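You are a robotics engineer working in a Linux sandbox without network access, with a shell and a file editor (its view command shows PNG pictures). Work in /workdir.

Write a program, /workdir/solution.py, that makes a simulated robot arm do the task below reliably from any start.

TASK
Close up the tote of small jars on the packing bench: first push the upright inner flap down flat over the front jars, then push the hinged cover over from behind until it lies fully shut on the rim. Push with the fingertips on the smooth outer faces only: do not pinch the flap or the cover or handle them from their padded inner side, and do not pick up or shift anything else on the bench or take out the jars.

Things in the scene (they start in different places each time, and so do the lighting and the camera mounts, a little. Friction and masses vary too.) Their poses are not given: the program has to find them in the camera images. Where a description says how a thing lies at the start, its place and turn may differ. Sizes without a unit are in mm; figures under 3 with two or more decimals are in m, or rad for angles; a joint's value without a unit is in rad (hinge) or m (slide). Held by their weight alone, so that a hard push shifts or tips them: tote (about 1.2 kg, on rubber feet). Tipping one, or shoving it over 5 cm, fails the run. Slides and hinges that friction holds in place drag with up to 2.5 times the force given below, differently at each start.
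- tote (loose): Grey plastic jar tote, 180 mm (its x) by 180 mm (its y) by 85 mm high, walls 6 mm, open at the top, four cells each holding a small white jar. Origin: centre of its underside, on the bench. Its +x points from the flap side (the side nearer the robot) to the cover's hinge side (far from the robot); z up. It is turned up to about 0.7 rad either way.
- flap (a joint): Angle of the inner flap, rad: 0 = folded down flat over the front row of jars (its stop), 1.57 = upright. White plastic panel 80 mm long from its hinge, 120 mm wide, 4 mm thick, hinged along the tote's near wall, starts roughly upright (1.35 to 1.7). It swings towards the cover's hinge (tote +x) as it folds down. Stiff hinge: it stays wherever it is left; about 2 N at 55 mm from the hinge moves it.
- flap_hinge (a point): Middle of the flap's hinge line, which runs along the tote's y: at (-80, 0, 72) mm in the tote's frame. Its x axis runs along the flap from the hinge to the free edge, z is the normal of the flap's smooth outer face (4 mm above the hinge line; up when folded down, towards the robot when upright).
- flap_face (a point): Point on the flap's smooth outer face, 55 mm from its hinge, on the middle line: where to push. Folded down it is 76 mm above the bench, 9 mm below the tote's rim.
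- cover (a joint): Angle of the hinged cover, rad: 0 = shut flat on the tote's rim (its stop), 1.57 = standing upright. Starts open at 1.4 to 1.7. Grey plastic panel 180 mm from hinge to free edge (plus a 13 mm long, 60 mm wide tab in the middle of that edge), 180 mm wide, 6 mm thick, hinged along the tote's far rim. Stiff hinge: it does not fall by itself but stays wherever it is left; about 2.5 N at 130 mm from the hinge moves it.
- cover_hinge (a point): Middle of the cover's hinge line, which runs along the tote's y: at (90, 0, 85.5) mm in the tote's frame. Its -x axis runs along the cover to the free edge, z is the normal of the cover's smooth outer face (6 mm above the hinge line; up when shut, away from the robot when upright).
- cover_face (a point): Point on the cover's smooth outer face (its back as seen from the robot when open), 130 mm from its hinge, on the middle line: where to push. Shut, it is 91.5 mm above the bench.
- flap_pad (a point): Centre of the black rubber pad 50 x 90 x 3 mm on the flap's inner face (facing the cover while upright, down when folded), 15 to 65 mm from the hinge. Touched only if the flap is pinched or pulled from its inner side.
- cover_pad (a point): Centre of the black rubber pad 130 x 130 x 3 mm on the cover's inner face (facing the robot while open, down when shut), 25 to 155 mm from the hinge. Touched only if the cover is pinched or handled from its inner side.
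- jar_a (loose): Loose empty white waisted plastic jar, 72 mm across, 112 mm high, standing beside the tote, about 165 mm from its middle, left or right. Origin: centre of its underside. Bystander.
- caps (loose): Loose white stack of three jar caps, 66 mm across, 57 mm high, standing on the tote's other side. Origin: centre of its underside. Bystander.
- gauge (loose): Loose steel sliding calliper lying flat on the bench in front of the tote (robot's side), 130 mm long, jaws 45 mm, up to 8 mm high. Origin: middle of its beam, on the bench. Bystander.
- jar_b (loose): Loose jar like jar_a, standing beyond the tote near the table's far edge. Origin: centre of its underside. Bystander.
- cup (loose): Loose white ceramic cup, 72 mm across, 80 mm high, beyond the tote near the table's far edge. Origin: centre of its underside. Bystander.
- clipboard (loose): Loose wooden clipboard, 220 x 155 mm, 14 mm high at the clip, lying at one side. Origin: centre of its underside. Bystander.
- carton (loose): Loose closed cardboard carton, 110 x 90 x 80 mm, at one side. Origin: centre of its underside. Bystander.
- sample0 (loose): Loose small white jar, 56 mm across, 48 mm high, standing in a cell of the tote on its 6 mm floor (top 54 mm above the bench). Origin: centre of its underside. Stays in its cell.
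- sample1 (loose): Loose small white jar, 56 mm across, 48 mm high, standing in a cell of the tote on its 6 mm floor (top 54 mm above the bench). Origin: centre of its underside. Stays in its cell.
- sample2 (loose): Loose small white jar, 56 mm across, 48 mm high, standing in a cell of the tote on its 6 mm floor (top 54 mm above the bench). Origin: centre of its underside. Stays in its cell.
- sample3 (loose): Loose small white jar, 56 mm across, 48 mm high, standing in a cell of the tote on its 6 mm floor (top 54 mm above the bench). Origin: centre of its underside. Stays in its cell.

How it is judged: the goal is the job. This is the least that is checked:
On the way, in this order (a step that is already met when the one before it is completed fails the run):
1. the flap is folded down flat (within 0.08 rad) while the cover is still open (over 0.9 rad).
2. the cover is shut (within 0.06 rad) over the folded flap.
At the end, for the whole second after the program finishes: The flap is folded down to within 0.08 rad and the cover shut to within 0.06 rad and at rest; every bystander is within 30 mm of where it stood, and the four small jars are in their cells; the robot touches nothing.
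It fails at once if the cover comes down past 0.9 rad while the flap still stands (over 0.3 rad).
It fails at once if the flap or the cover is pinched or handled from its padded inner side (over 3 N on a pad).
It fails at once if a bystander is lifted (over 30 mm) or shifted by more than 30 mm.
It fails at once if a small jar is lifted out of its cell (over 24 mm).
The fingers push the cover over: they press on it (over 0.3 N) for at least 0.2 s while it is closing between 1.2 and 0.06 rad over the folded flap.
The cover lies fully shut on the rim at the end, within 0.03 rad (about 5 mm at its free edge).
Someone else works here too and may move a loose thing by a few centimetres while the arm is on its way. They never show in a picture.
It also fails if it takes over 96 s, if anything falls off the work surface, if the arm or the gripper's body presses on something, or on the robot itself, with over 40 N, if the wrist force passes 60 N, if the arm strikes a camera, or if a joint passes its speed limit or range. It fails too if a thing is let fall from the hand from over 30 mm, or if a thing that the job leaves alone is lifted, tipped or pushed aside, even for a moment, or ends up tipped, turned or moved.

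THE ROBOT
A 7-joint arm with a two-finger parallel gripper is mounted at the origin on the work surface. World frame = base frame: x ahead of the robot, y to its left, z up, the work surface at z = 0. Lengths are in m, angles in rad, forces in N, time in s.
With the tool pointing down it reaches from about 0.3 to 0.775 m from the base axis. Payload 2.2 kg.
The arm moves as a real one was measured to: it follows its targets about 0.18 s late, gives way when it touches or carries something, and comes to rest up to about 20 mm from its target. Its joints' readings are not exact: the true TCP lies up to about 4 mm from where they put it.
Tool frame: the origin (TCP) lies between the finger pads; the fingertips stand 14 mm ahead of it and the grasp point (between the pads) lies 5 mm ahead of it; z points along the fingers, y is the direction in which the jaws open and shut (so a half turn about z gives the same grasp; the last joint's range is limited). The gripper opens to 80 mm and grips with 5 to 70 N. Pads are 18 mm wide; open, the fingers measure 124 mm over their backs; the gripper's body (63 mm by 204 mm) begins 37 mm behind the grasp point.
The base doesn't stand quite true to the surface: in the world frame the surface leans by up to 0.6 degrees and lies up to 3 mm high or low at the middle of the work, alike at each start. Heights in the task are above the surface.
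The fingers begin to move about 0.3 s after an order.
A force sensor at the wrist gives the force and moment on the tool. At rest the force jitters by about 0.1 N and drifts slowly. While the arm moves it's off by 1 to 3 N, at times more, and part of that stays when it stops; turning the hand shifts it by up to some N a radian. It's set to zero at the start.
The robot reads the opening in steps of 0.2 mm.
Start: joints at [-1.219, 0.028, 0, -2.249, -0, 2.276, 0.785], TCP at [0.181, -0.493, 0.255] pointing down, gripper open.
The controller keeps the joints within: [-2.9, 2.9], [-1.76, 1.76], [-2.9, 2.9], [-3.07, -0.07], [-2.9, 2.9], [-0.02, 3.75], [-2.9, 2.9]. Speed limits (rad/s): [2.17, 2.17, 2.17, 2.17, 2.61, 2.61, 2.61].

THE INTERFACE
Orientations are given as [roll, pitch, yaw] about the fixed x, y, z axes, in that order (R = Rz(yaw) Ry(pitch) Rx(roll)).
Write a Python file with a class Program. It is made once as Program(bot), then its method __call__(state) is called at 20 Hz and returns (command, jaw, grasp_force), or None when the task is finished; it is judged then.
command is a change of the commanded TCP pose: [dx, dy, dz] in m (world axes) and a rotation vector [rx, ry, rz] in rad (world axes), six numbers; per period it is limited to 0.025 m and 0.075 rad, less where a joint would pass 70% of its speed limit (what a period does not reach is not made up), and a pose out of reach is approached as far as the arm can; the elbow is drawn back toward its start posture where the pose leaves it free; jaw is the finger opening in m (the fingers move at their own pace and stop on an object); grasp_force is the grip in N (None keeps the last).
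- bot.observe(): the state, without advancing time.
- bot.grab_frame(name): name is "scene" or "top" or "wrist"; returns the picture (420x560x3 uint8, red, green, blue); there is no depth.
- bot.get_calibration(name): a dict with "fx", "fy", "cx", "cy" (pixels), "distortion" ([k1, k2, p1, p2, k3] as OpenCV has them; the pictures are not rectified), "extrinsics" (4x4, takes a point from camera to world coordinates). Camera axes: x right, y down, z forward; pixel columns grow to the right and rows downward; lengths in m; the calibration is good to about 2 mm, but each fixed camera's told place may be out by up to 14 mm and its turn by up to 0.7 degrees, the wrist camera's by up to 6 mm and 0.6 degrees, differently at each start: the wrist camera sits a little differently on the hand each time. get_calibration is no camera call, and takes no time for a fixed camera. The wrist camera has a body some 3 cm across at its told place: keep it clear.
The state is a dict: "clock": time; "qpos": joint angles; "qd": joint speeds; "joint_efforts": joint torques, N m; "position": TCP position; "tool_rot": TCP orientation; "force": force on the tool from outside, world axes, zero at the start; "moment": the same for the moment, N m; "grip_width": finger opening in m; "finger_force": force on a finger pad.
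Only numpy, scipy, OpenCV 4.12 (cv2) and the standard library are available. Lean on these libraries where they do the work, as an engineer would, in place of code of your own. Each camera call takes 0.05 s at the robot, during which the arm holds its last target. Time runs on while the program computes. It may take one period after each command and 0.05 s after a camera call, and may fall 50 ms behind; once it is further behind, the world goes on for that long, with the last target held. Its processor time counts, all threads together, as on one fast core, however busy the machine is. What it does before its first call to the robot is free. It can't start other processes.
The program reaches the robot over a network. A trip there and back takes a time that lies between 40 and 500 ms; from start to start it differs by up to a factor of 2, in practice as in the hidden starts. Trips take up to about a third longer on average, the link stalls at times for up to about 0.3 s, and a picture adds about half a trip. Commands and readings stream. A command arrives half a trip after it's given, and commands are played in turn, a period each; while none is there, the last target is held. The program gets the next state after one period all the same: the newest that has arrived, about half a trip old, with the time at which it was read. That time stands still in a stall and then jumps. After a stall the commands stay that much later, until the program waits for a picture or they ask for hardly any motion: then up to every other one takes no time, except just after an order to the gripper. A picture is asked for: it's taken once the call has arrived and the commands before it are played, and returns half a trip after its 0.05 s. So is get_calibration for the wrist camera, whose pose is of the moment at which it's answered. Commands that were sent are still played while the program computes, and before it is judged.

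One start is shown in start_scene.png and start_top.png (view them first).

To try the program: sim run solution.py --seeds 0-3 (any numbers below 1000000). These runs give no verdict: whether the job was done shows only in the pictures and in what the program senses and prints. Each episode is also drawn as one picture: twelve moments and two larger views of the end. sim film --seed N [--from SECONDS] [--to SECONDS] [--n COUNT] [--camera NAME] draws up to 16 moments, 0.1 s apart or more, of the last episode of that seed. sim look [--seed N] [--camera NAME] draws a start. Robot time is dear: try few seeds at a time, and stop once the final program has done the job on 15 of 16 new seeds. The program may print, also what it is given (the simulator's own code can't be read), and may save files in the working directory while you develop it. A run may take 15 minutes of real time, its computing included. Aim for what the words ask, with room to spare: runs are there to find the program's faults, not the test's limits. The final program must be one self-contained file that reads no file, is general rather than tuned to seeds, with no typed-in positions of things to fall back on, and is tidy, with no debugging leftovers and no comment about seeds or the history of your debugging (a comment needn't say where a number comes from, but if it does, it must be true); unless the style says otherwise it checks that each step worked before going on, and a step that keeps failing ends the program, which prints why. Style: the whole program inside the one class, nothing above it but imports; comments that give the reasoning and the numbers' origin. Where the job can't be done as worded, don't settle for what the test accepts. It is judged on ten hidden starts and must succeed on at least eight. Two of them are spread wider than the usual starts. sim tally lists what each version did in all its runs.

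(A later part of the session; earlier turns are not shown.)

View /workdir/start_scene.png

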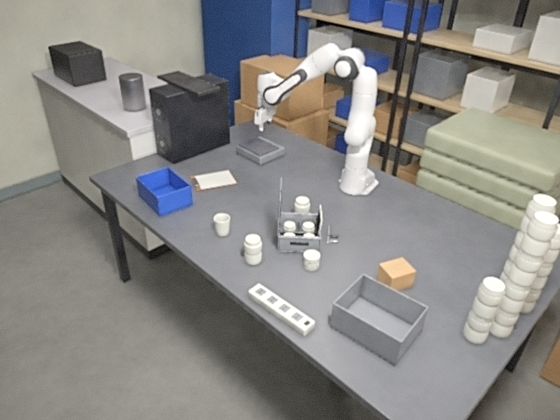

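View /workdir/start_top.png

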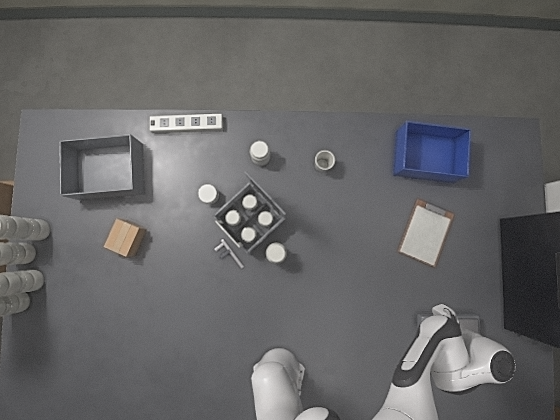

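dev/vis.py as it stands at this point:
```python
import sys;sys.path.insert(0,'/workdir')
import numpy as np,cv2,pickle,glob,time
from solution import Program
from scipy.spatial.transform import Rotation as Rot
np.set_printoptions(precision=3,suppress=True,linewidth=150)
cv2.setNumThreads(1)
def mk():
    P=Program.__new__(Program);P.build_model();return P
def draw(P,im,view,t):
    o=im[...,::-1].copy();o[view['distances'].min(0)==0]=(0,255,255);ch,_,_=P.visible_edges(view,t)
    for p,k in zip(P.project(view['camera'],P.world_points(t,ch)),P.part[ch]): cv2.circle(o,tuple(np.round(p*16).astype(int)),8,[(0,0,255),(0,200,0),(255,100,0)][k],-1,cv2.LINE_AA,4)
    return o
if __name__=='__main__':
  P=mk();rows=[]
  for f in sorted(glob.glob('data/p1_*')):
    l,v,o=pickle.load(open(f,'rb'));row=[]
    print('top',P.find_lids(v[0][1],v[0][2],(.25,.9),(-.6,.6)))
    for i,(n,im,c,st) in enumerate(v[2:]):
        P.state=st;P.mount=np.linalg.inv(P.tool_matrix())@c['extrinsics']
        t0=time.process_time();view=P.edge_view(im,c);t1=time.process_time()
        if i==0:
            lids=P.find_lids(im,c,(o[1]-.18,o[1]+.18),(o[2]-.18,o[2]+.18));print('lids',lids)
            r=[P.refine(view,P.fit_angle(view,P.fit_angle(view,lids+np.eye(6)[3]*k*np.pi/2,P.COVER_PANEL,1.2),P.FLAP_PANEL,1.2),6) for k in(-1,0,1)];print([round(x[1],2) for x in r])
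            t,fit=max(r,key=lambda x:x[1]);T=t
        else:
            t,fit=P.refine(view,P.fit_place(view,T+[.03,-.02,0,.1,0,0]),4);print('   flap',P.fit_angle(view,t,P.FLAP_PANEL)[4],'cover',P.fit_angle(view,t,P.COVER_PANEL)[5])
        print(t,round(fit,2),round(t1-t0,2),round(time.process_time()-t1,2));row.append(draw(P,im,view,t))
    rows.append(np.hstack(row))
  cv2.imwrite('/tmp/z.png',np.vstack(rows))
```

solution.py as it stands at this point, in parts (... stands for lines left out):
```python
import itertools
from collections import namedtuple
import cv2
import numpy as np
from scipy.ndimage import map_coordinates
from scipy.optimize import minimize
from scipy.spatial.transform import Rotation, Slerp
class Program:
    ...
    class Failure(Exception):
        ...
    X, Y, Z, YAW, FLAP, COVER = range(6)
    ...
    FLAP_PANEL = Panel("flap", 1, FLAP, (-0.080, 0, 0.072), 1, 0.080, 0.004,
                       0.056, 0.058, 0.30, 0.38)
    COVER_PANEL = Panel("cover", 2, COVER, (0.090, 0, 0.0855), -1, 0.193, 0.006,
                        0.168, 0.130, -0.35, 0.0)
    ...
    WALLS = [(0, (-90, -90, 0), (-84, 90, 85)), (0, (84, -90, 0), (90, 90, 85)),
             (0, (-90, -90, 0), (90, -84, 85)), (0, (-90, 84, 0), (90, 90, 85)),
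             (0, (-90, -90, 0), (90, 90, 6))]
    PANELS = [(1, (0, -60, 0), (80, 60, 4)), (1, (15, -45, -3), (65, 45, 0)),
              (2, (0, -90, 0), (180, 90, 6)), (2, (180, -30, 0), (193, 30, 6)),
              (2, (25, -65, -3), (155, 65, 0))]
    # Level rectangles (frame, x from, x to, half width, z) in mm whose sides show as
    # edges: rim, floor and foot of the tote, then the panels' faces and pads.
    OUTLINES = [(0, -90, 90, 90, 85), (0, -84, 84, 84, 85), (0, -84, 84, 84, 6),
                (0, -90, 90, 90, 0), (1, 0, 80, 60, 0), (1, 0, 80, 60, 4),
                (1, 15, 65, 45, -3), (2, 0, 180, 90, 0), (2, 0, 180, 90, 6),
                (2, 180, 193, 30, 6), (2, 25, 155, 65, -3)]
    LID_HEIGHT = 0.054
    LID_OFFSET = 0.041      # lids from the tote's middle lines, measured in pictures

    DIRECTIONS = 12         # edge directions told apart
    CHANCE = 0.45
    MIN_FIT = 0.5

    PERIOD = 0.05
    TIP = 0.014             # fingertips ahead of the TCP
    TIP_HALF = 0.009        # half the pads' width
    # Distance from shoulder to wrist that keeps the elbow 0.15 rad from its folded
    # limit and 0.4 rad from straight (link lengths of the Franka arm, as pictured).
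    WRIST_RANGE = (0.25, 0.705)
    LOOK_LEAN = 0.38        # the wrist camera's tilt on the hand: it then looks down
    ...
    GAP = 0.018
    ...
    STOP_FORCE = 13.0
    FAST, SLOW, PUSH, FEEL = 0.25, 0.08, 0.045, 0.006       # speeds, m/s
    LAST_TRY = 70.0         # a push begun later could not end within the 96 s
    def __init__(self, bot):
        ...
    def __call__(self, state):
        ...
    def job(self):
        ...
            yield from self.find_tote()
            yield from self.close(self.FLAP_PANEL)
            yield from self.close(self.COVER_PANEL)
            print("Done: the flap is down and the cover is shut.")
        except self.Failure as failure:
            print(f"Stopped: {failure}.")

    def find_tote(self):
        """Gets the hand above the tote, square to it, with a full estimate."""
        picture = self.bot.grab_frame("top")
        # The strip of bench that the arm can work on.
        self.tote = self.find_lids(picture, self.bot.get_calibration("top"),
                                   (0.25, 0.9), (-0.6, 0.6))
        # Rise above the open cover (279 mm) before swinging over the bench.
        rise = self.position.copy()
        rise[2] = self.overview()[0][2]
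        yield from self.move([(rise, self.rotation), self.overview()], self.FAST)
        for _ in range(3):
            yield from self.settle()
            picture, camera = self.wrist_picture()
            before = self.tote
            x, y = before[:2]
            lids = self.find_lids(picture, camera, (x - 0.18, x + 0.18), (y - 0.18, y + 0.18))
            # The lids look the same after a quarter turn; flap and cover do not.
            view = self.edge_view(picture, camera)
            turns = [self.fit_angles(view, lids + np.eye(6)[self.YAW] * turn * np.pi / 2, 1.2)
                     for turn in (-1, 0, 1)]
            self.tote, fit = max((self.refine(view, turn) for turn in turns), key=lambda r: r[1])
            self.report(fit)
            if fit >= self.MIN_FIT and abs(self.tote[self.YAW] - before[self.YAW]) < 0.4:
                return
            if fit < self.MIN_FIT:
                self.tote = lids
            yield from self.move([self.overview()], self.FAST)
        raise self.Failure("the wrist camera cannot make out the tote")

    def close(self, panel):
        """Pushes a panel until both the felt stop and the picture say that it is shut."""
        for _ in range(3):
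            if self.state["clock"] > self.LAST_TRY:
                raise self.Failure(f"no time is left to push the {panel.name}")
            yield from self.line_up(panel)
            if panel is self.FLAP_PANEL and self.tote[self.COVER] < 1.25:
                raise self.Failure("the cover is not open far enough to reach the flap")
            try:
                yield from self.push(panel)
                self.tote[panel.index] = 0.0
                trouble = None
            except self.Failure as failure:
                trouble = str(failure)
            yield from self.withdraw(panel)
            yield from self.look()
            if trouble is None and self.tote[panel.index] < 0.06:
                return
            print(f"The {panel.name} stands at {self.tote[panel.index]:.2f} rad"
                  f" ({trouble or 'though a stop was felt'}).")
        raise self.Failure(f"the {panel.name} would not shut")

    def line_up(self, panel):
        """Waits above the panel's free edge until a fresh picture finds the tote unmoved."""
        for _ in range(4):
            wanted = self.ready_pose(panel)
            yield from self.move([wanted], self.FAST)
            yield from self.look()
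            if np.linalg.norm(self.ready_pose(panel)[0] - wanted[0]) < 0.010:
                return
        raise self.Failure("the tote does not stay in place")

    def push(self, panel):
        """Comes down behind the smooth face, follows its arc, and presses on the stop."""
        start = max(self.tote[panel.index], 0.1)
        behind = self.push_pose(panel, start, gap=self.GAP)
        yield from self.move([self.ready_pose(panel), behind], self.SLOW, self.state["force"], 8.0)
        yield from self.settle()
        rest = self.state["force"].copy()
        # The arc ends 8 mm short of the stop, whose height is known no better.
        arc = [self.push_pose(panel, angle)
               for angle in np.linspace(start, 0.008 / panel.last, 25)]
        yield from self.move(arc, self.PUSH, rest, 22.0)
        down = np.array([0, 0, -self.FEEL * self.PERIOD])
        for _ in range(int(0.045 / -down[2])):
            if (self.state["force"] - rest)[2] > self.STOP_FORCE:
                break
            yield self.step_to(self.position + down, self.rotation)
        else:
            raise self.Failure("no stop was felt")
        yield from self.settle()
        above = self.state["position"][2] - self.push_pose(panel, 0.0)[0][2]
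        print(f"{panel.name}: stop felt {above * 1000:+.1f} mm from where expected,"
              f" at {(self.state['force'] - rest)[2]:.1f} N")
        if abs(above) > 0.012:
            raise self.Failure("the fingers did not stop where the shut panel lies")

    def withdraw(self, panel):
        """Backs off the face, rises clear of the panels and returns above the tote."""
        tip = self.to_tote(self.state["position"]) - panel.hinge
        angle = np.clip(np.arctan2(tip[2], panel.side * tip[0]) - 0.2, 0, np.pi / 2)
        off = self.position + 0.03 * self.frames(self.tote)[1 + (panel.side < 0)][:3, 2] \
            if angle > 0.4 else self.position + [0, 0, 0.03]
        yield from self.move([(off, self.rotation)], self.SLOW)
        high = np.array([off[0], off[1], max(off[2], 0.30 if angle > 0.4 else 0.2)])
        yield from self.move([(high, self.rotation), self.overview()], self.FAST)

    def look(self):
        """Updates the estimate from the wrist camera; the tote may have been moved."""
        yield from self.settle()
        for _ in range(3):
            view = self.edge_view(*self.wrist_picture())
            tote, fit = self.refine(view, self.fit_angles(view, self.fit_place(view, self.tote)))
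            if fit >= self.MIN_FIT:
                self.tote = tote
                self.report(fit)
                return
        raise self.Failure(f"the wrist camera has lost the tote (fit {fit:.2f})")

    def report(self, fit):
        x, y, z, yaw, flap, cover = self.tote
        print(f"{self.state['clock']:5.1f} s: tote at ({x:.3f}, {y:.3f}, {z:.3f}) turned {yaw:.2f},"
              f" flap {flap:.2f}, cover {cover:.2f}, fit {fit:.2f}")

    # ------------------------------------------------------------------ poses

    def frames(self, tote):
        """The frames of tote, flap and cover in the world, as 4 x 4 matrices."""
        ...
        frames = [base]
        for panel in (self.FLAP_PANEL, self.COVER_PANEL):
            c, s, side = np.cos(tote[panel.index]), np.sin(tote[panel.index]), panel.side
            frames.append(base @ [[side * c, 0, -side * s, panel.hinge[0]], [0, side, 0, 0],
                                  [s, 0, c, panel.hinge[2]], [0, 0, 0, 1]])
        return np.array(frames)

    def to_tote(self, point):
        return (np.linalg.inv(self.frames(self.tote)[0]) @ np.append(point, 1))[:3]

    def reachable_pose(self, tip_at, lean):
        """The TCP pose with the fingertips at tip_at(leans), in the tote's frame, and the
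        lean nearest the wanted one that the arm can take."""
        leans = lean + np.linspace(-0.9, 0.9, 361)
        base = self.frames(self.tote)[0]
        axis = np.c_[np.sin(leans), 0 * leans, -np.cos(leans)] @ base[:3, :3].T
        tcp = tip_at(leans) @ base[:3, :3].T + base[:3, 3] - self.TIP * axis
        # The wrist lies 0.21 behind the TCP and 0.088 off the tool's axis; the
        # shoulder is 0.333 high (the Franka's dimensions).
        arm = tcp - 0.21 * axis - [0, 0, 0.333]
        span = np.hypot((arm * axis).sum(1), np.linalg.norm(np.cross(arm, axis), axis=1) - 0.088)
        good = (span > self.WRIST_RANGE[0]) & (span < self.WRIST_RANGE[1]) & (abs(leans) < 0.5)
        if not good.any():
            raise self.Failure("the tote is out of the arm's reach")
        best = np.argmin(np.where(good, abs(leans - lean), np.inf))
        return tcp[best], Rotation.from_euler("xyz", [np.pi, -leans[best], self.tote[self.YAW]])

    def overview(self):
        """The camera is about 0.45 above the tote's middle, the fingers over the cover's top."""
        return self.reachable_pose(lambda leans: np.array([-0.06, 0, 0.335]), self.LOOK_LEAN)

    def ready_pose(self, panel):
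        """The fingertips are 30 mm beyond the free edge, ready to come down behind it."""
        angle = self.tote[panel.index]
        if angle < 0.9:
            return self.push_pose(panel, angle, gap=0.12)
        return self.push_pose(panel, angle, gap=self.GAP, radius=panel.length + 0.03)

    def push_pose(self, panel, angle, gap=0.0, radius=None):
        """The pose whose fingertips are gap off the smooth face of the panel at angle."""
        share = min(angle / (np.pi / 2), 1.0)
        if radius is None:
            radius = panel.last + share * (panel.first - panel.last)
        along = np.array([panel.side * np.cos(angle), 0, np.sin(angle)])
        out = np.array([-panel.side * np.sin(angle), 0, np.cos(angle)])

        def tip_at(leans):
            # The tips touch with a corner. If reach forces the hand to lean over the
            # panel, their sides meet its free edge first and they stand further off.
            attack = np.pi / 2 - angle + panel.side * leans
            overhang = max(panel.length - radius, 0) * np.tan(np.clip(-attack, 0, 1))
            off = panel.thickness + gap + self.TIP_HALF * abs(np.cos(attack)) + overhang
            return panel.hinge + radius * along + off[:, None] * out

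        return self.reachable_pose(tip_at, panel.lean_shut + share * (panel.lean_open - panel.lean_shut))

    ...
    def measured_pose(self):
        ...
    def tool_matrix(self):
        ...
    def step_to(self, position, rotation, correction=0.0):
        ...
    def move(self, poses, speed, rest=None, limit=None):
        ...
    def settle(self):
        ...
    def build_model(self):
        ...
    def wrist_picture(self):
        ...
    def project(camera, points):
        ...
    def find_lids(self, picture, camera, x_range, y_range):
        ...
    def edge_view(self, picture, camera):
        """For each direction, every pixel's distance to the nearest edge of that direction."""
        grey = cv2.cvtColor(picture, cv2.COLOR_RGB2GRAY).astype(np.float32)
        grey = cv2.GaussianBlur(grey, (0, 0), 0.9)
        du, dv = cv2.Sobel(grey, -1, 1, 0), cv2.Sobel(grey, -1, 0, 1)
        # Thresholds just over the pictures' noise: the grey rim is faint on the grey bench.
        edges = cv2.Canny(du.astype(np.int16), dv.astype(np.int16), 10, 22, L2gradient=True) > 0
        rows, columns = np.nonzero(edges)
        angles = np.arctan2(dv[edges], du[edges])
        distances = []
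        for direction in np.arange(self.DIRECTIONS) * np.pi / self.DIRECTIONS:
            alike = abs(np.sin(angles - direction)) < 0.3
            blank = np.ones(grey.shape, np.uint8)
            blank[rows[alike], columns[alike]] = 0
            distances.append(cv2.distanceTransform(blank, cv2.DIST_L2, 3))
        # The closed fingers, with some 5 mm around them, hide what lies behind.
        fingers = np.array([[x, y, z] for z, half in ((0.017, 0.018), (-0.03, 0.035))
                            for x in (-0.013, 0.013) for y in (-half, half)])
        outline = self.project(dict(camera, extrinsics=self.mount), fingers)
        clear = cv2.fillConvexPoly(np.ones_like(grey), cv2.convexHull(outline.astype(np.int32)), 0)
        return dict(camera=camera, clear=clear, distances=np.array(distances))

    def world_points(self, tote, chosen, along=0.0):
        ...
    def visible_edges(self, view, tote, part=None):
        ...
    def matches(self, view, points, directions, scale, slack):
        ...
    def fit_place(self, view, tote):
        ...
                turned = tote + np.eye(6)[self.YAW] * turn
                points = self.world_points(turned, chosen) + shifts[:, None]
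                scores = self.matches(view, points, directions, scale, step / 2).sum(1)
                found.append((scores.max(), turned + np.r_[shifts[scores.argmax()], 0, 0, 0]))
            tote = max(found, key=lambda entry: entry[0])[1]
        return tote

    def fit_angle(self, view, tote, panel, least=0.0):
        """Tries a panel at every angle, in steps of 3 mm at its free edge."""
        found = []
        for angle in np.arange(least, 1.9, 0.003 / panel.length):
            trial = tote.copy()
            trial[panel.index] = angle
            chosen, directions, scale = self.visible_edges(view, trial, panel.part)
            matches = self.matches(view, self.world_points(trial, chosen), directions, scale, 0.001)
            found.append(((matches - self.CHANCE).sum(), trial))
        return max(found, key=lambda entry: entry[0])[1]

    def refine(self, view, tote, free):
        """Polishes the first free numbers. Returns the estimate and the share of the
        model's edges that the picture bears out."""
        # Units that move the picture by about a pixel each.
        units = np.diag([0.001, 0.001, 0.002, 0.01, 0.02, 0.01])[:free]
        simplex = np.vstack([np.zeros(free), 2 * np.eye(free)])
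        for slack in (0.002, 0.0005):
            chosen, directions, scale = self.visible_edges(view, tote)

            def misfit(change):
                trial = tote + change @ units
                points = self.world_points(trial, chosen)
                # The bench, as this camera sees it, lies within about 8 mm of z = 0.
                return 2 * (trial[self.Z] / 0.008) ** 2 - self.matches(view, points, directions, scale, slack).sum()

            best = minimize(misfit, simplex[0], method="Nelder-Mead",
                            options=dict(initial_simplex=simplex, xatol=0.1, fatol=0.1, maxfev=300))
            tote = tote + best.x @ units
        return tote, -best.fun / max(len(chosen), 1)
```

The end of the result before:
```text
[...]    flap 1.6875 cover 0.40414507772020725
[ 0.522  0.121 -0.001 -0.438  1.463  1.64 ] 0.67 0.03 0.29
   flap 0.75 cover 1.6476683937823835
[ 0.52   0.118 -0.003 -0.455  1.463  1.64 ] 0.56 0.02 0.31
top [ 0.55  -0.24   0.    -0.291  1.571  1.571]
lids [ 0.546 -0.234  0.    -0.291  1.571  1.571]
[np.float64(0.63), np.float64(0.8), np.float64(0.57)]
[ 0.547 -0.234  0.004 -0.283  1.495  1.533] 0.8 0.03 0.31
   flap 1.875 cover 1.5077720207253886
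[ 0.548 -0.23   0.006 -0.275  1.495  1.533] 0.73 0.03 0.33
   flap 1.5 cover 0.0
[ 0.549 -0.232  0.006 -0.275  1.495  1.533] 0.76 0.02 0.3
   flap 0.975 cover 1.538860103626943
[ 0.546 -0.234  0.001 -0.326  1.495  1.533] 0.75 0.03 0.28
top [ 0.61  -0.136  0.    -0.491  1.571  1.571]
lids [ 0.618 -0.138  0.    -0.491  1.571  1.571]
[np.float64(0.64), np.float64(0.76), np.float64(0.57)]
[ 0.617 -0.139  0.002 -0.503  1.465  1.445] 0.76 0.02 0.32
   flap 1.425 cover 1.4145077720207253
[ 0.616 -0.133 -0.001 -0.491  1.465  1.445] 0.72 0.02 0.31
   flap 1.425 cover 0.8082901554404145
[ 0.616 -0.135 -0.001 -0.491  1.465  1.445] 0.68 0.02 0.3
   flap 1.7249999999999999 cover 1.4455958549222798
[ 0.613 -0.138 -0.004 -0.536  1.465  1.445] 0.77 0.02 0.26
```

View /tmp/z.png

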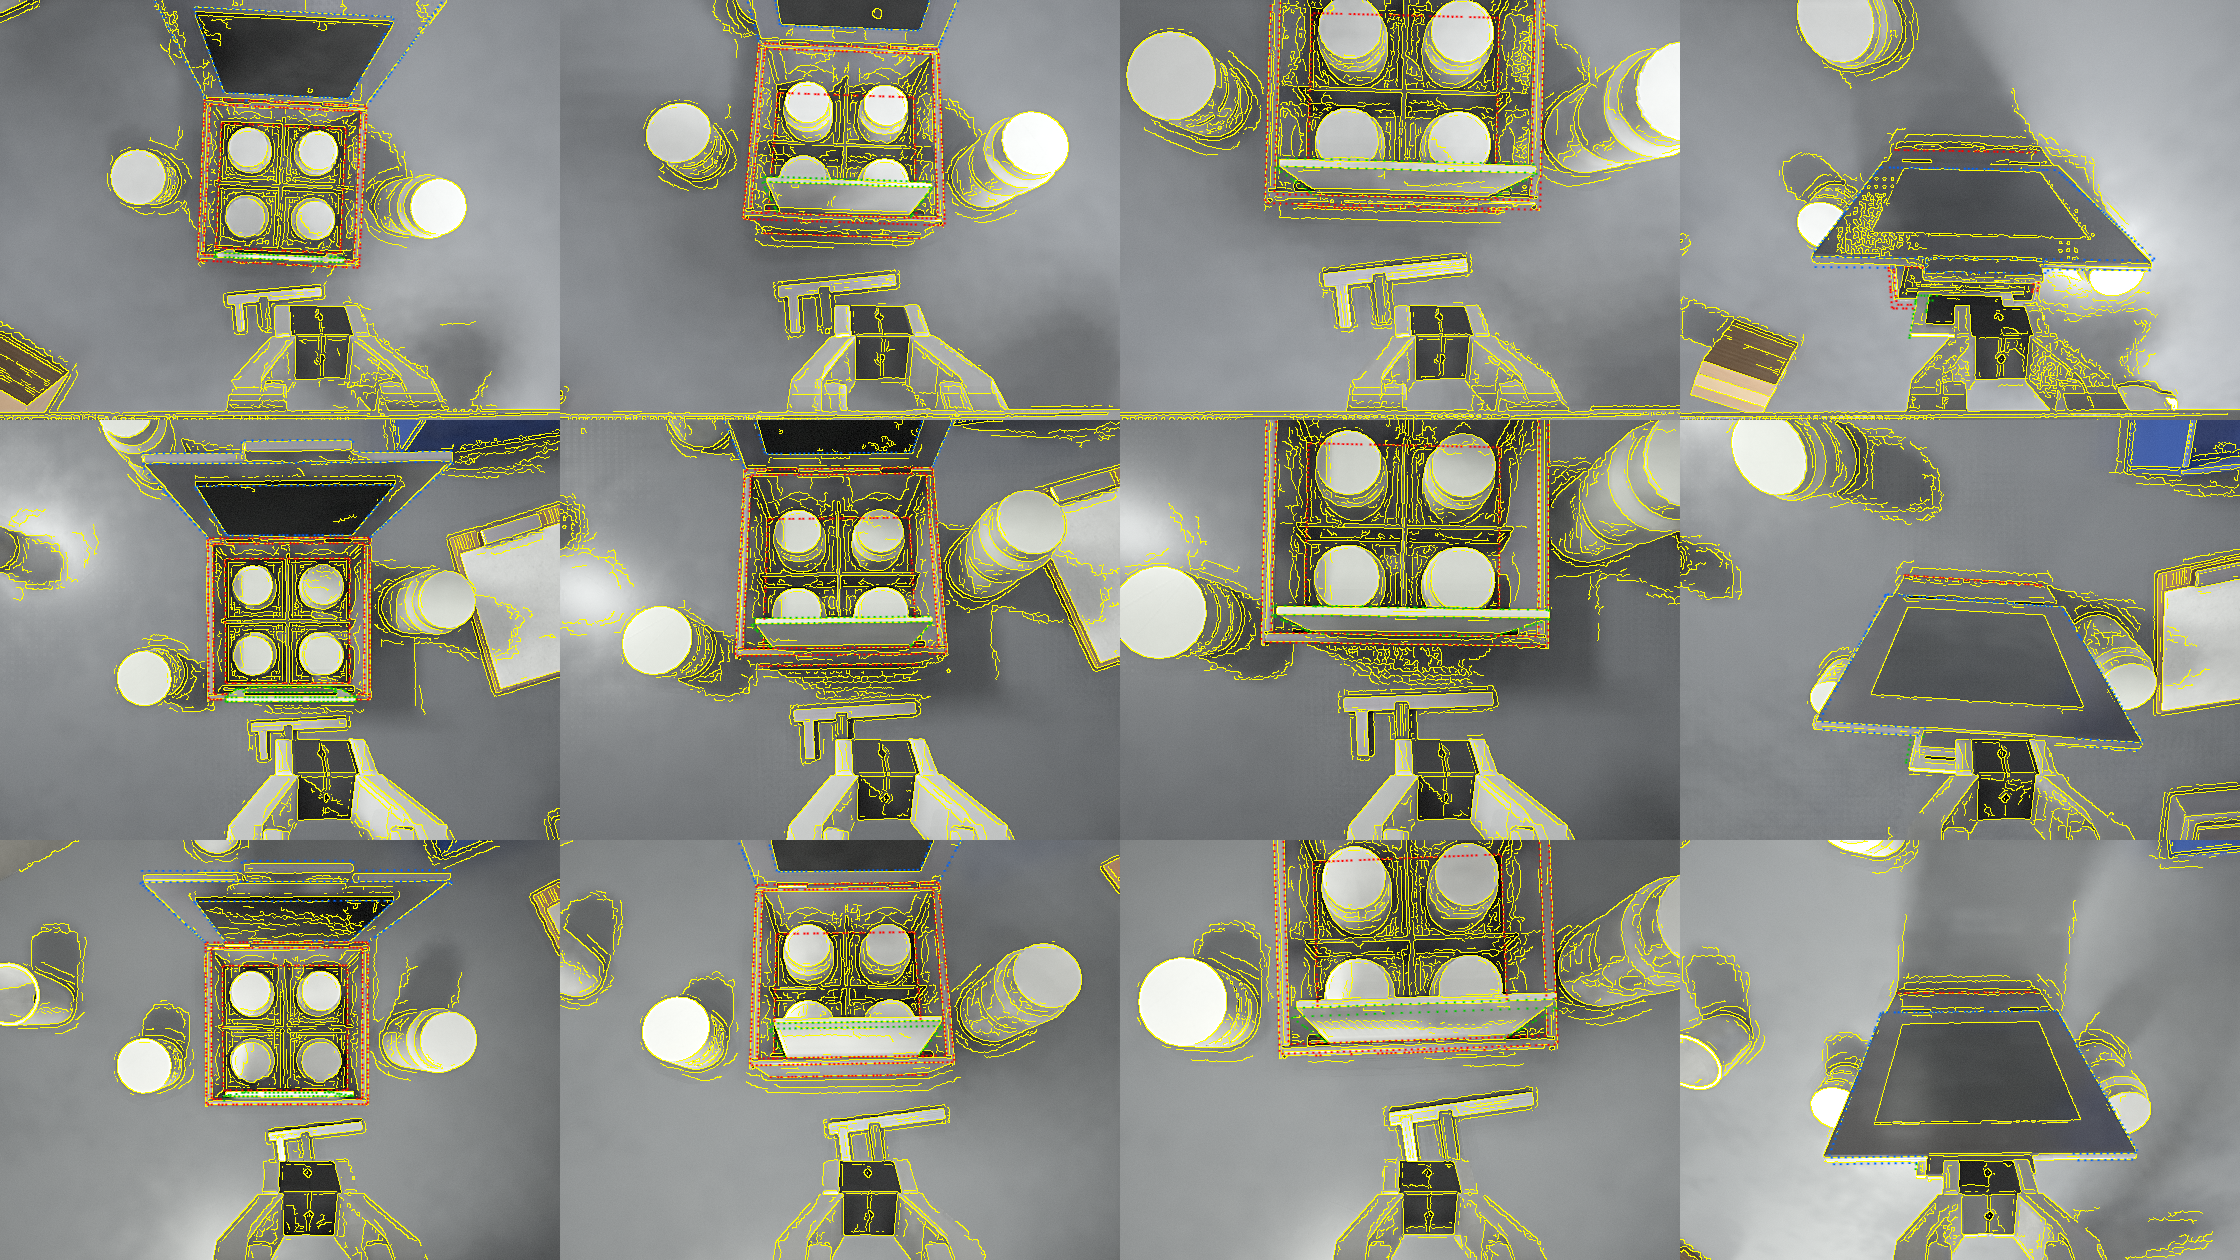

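```bash
cd /workdir; python3 - <<'E'
s=open('solution.py').read()
s=s.replace('''        # Thresholds just over the pictures' noise: the grey rim is faint on the grey bench.
        edges = cv2.Canny(du.astype(np.int16), dv.astype(np.int16), 10, 22, L2gradient=True) > 0
''','''        # Low thresholds, as the grey rim is faint on the grey bench. The camera's
        # sharpening puts weak echoes beside strong edges; those are dropped.
        edges = cv2.Canny(du.astype(np.int16), dv.astype(np.int16), 14, 28, L2gradient=True) > 0
        size = cv2.magnitude(du, dv)
        edges &= size > 0.4 * cv2.dilate(size, np.ones((7, 7)))
''')
i=s.index("    def find_tote(self)");j=s.index("    def report(self")
s=s[:i]+'''    def find_tote(self):
        """Gets the hand above the tote, square to it, with a full estimate."""
        # The ranges are the part of the bench that the arm can work on.
        self.tote = self.find_lids(self.bot.grab_frame("top"), self.bot.get_calibration("top"),
                                   (0.25, 0.9), (-0.6, 0.6))
        # Rise above the open cover (279 mm) before swinging over the bench.
        rise = np.append(self.position[:2], self.overview()[0][2])
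        route = [(rise, self.rotation)]
        for _ in range(4):
            yield from self.move(route + [self.overview()], self.FAST)
            yield from self.settle()
            route = []
            picture, camera = self.wrist_picture()
            x, y, _, aimed = self.tote[:4]
            lids = self.find_lids(picture, camera, (x - 0.18, x + 0.18), (y - 0.18, y + 0.18))
            # The lids look the same after a quarter turn; the flap and the cover do not.
            view = self.edge_view(picture, camera)
            self.tote, fit = max((self.fit_panels(view, lids + np.eye(6)[self.YAW] * turn, 1.2)
                                  for turn in (-np.pi / 2, 0, np.pi / 2)), key=lambda found: found[1])
            self.report(fit)
            if fit > self.MIN_FIT and abs(self.tote[self.YAW] - aimed) < 0.4:
                return
        raise self.Failure("the wrist camera cannot make out the tote")

    def close(self, panel):
        """Pushes a panel until both the felt stop and the picture say that it is shut."""
        for _ in range(3):
            if self.state["clock"] > self.LAST_TRY:
                raise self.Failure(f"no time is left to push the {panel.name}")
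            if panel is self.FLAP_PANEL and self.tote[self.COVER] < 1.25:
                raise self.Failure("the cover is not open far enough to reach the flap")
            yield from self.line_up(panel)
            trouble = yield from self.push(panel)
            yield from self.look_from_above()
            if trouble is None and self.tote[panel.index] < self.LOOKS_SHUT:
                return
            print(f"The {panel.name} is seen at {self.tote[panel.index]:.2f} rad;"
                  f" {trouble or 'a stop was felt'}.")
        raise self.Failure(f"the {panel.name} would not shut")

    def look_from_above(self):
        """Renews the whole estimate from the overview pose."""
        yield from self.move([self.overview()], self.FAST)
        yield from self.settle()
        for _ in range(3):
            view = self.edge_view(*self.wrist_picture())
            tote, fit = self.fit_panels(view, self.fit_place(view, self.tote), 0.0)
            if fit > self.MIN_FIT:
                self.tote = tote
                self.report(fit)
                return
        raise self.Failure(f"the wrist camera has lost the tote (fit {fit:.2f})")

    def line_up(self, panel):
        """Goes to the start of a push and checks that nobody has moved the tote meanwhile."""
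        for _ in range(3):
            yield from self.move(self.route(panel)[:1], self.FAST)
            yield from self.settle()
            view = self.edge_view(*self.wrist_picture())
            before = self.tote
            tote, fit = self.refine(view, self.fit_place(view, before), 4)
            if fit > self.MIN_FIT and self.same_place(tote, before):
                self.tote = tote
                self.report(fit)
                return
            # So close up only part of the tote shows: the view from above decides.
            yield from self.look_from_above()
            if self.same_place(self.tote, before):
                return
        raise self.Failure("the tote does not stay in place")

    def same_place(self, one, other):
        """Estimates from different viewpoints differ by up to some 8 mm and 0.05 rad."""
        return np.linalg.norm((one - other)[:2]) < 0.012 and abs((one - other)[self.YAW]) < 0.1

    def push(self, panel):
        """Comes down behind the smooth face, follows its arc, presses the panel on its
        stop and lets go. Returns what went wrong, if anything."""
        route = self.route(panel)
        yield from self.move(route[:1], self.FAST)
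        try:
            yield from self.move(route[1:2], self.SLOW, self.state["force"], 8.0)
            yield from self.settle()
            rest = self.state["force"]
            yield from self.move(route[2:], self.PUSH, rest, 22.0)
            yield from self.press(panel, rest)
        except self.Failure as failure:
            # The way that the fingers came is known to be free.
            here = np.argmin([np.linalg.norm(pose[0] - self.position) for pose in route])
            yield from self.move(route[max(here - 1, 0)::-1], self.SLOW)
            return str(failure)
        self.tote[panel.index] = 0.0
        yield from self.move([(self.position + [0, 0, 0.04], self.rotation)], self.SLOW)
        return None

    def press(self, panel, rest):
        """Creeps down until the force shows a stop, which must be at the shut height."""
        down = np.array([0, 0, -self.FEEL * self.PERIOD])
        for _ in range(int(0.045 / -down[2])):
            if (self.state["force"] - rest)[2] > self.STOP_FORCE:
                break
            yield self.step_to(self.position + down, self.rotation)
        else:
            raise self.Failure("no stop was felt")
        yield from self.settle()
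        above = self.state["position"][2] - self.push_pose(panel, 0.0)[0][2]
        print(f"{self.state['clock']:5.1f} s: {panel.name} stopped {above * 1000:+.1f} mm from its"
              f" shut height, under {(self.state['force'] - rest)[2]:.1f} N")
        if abs(above) > 0.012:
            raise self.Failure("the fingers did not stop at the shut height")

'''+s[j:]
i=s.index("    def to_tote(self");j=s.index("    def reachable_pose")
s=s[:i]+s[j:]
i=s.index("    def ready_pose(self");j=s.index("    def push_pose")
s=s[:i]+'''    def route(self, panel):
        """The poses of a push: 30 mm beyond the free edge, behind the face, then the arc."""
        # The upright flap is seen nearly edge-on, so its sweep always begins at the
        # widest angle it can have. Behind the cover there is no reach to waste.
        start = 1.72 if panel is self.FLAP_PANEL else max(self.tote[panel.index], 0.1)
        # The arc ends 8 mm short of the stop, whose height is known no better.
        return [self.push_pose(panel, start, self.GAP, panel.length + 0.03),
                self.push_pose(panel, start, self.GAP),
                *(self.push_pose(panel, angle) for angle in np.linspace(start, 0.008 / panel.last, 25))]

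'''+s[j:]
i=s.index("    def fit_angle(self");j=s.index("    def refine(self")
s=s[:i]+'''    def fit_panels(self, view, tote, least):
        """Tries each panel at every angle from least up, in steps of 3 mm at its free
        edge, then polishes the whole estimate."""
        for panel in (self.COVER_PANEL, self.FLAP_PANEL):
            found = []
            for angle in np.arange(least, 1.85, 0.003 / panel.length):
                trial = tote.copy()
                trial[panel.index] = angle
                chosen, directions, scale = self.visible_edges(view, trial, panel.part)
                matches = self.matches(view, self.world_points(trial, chosen), directions, scale, 0.001)
                found.append(((matches - self.CHANCE).sum(), trial))
            tote = max(found, key=lambda entry: entry[0])[1]
        return self.refine(view, tote, 6)

'''+s[j:]
s=s.replace("    CHANCE = 0.45\n    MIN_FIT = 0.5\n","    CHANCE = 0.35\n    MIN_FIT = 0.45\n    LOOKS_SHUT = 0.1\n")
s=s.replace("(2, 25, 155, 65, -3)]","(2, 25, 155, 65, -3), (2, 25, 155, 65, 6)]")
open('solution.py','w').write(s)
s=open('dev/vis.py').read()
s=s.replace("P.refine(view,P.fit_angle(view,P.fit_angle(view,lids+np.eye(6)[3]*k*np.pi/2,P.COVER_PANEL,1.2),P.FLAP_PANEL,1.2),6)","P.fit_panels(view,lids+np.eye(6)[3]*k*np.pi/2,1.2)")
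s=s.replace(";print('   flap',P.fit_angle(view,t,P.FLAP_PANEL)[4],'cover',P.fit_angle(view,t,P.COVER_PANEL)[5])","")
s=s.replace(";T=t",";T=t;print('full',P.fit_panels(view,P.fit_place(view,T+[.03,-.02,0,.1,-T[4],0]),0))")
open('dev/vis.py','w').write(s)
E
OMP_NUM_THREADS=1 python3 dev/vis.py
cat > dev/kin.py <<'E'
import sys;sys.path.insert(0,'/workdir')
import numpy as np,pickle,glob,itertools
from scipy.spatial.transform import Rotation as Rot
from solution import Program
np.set_printoptions(precision=2,suppress=True,linewidth=170)
DH=[(0,.333,0),(0,0,-np.pi/2),(0,.316,np.pi/2),(.0825,0,np.pi/2),(-.0825,.384,-np.pi/2),(0,0,np.pi/2),(.088,0,np.pi/2)]
Q0=np.array([-1.219,0.028,0,-2.249,0,2.276,.785]);LO=np.array([-2.9,-1.76,-2.9,-3.07,-2.9,-.02,-2.9]);HI=np.array([2.9,1.76,2.9,-.07,2.9,3.75,2.9])
E=np.eye(4);E[:3,:3]=Rot.from_euler('z',-np.pi/4).as_matrix();E[2,3]=.2104
def fk(q):
    T=np.eye(4);F=[]
    for (a,d,al),t in zip(DH,q):
        c,s,ca,sa=np.cos(t),np.sin(t),np.cos(al),np.sin(al)
        T=T@np.array([[c,-s,0,a],[s*ca,c*ca,-sa,-d*sa],[s*sa,c*sa,ca,d*ca],[0,0,0,1]]);F.append(T)
    T=T@E;F=np.array(F);return T,np.vstack([np.cross(F[:,:3,2],T[:3,3]-F[:,:3,3]).T,F[:,:3,2].T])
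def ik(q,p,R,k,W=np.ones(7)):
    for it in range(2):
        T,J=fk(q);e=np.r_[p-T[:3,3],(R*Rot.from_matrix(T[:3,:3]).inv()).as_rotvec()]
        Ji=J.T@np.linalg.inv(J@J.T+1e-4*np.eye(6));q=np.clip(q+Ji@e+k*(np.eye(7)-np.linalg.pinv(J)@J)@(W*(Q0-q)),LO,HI)
    return q,e
if sys.argv[1]=='id':
  for f in sorted(glob.glob('data/p1_*')):
    l,v,o=pickle.load(open(f,'rb'));print(f,fk(l[0][0]['qpos'])[0][:3,3]*1000-l[0][0]['position']*1000)
    for k,W in((0,1),(.01,1),(.05,1),(.02,np.r_[0,1,1,1,1,1,0]),(.1,np.r_[0,1,1,1,1,1,0]),(.1,np.r_[0,0,1,0,0,0,0])):
        q=Q0.copy();Q=[]
        for st,p,r in l: q,_=ik(q,p,Rot.from_rotvec(r),k,W);Q.append(q)
        t=np.array([x[0]['clock'] for x in l])
        print(k,W,[round(np.abs(Q[max(np.searchsorted(t,x[3]['clock'])-3,0)]-x[3]['qpos']).max(),2) for x in v[2:]])
else:
  k=float(sys.argv[1])
  for r,b,rel in itertools.product((.47,.52,.66,.69),(-.55,.55),(-1,0,1)):
    P=Program.__new__(Program);P.tote=np.array([r*np.cos(b),r*np.sin(b),0,b+rel,1.7,1.7]);P.bias=np.zeros(3)
    T,_=fk(Q0);P.position=T[:3,3];P.rotation=Rot.from_matrix(T[:3,:3]);q=Q0.copy();Q=[];err=0
    try:
        F=P.route(P.FLAP_PANEL);C=P.route(P.COVER_PANEL);O=P.overview()
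    except P.Failure as e: print(r,b,rel,e);continue
    for poses,v in(([(np.r_[P.position[:2],O[0][2]],P.rotation),O],.25),(F[:1],.25),(F[1:],.08),([O],.25),(C[:1],.25),(C[1:],.08),([O],.25)):
        for c in P.move(poses,v): q,e=ik(q,P.position,P.rotation,k);Q.append(q);err=max(err,np.linalg.norm(e[:3]))
    Q=np.array(Q);lean=lambda p:-p[1].as_euler('xyz')[1]
    print(r,b,rel,'margin',np.minimum(Q-LO,HI-Q).min(0),'speed %.2f err %.1f'%(np.abs(np.diff(Q,axis=0)).max()*20,err*1000),'leans',np.array([lean(x) for x in(F[0],F[1],F[-1],C[0],C[1],C[2],C[6],C[10])]))
E
python3 dev/kin.py id
```

View /tmp/z.png

```text
top [ 0.514  0.12   0.    -0.451  1.571  1.571]
lids [ 0.526  0.118  0.    -0.451  1.571  1.571]
[np.float64(0.58), np.float64(0.76), np.float64(0.57)]
full (array([ 0.529,  0.116, -0.   , -0.453,  1.501,  1.609]), np.float64(0.7620218855853413))
[ 0.529  0.116 -0.    -0.453  1.501  1.609] 0.76 0.04 0.68
[ 0.526  0.12   0.001 -0.442  1.501  1.609] 0.67 0.03 0.18
[ 0.525  0.119 -0.001 -0.436  1.501  1.609] 0.66 0.02 0.14
[ 0.524  0.116 -0.007 -0.472  1.501  1.609] 0.63 0.02 0.19
top [ 0.55  -0.24   0.    -0.291  1.571  1.571]
lids [ 0.546 -0.234  0.    -0.291  1.571  1.571]
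[np.float64(0.62), np.float64(0.76), np.float64(0.52)]
full (array([ 0.547, -0.234,  0.005, -0.282,  1.49 ,  1.533]), np.float64(0.7601184728956798))
[ 0.547 -0.234  0.005 -0.282  1.49   1.533] 0.76 0.03 0.72
[ 0.548 -0.23   0.006 -0.273  1.49   1.533] 0.69 0.02 0.19
[ 0.548 -0.232  0.006 -0.276  1.49   1.533] 0.73 0.02 0.16
[ 0.546 -0.234  0.001 -0.319  1.49   1.533] 0.74 0.03 0.16
top [ 0.61  -0.136  0.    -0.491  1.571  1.571]
lids [ 0.618 -0.138  0.    -0.491  1.571  1.571]
[np.float64(0.59), np.float64(0.72), np.float64(0.55)]
full (array([ 0.617, -0.139,  0.002, -0.502,  1.526,  1.443]), np.float64(0.7288863126260413))
[ 0.617 -0.139  0.002 -0.506  1.532  1.438] 0.72 0.02 0.71
[ 0.616 -0.133 -0.001 -0.49   1.532  1.438] 0.65 0.02 0.18
[ 0.623 -0.139 -0.001 -0.491  1.532  1.438] 0.62 0.02 0.15
[ 0.614 -0.138 -0.003 -0.535  1.532  1.438] 0.7 0.02 0.16
data/p1_514.pkl [-0.01  0.02 -4.8 ]
0 1 [np.float64(0.58), np.float64(0.98), np.float64(1.04), np.float64(0.99)]
0.01 1 [np.float64(0.5), np.float64(0.8), np.float64(0.81), np.float64(0.6)]
0.05 1 [np.float64(0.46), np.float64(0.75), np.float64(0.79), np.float64(0.52)]
0.02 [0 1 1 1 1 1 0] [np.float64(0.06), np.float64(0.09), np.float64(0.09), np.float64(0.05)]
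0.1 [0 1 1 1 1 1 0] [np.float64(0.28), np.float64(0.26), np.float64(0.21), np.float64(0.05)]
0.1 [0 0 1 0 0 0 0] [np.float64(0.4), np.float64(0.53), np.float64(0.37), np.float64(0.05)]
data/p1_550.pkl [-0.01  0.02 -4.8 ]
0 1 [np.float64(0.22), np.float64(0.3), np.float64(0.35), np.float64(0.3)]
0.01 1 [np.float64(0.21), np.float64(0.14), np.float64(0.27), np.float64(0.24)]
0.05 1 [np.float64(0.2), np.float64(0.18), np.float64(0.37), np.float64(0.21)]
0.02 [0 1 1 1 1 1 0] [np.float64(0.02), np.float64(0.11), np.float64(0.07), np.float64(0.07)]
0.1 [0 1 1 1 1 1 0] [np.float64(0.14), np.float64(0.23), np.float64(0.05), np.float64(0.07)]
0.1 [0 0 1 0 0 0 0] [np.float64(0.11), np.float64(0.14), np.float64(0.15), np.float64(0.07)]
data/p1_610.pkl [-0.01  0.02 -4.8 ]
0 1 [np.float64(0.39), np.float64(0.52), np.float64(0.85), np.float64(0.55)]
0.01 1 [np.float64(0.36), np.float64(0.56), np.float64(0.69), np.float64(0.18)]
0.05 1 [np.float64(0.34), np.float64(0.64), np.float64(0.38), np.float64(0.12)]
0.02 [0 1 1 1 1 1 0] [np.float64(0.03), np.float64(0.04), np.float64(0.05), np.float64(0.12)]
0.1 [0 1 1 1 1 1 0] [np.float64(0.21), np.float64(0.04), np.float64(0.21), np.float64(0.12)]
0.1 [0 0 1 0 0 0 0] [np.float64(0.24), np.float64(0.4), np.float64(0.25), np.float64(0.12)]
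```

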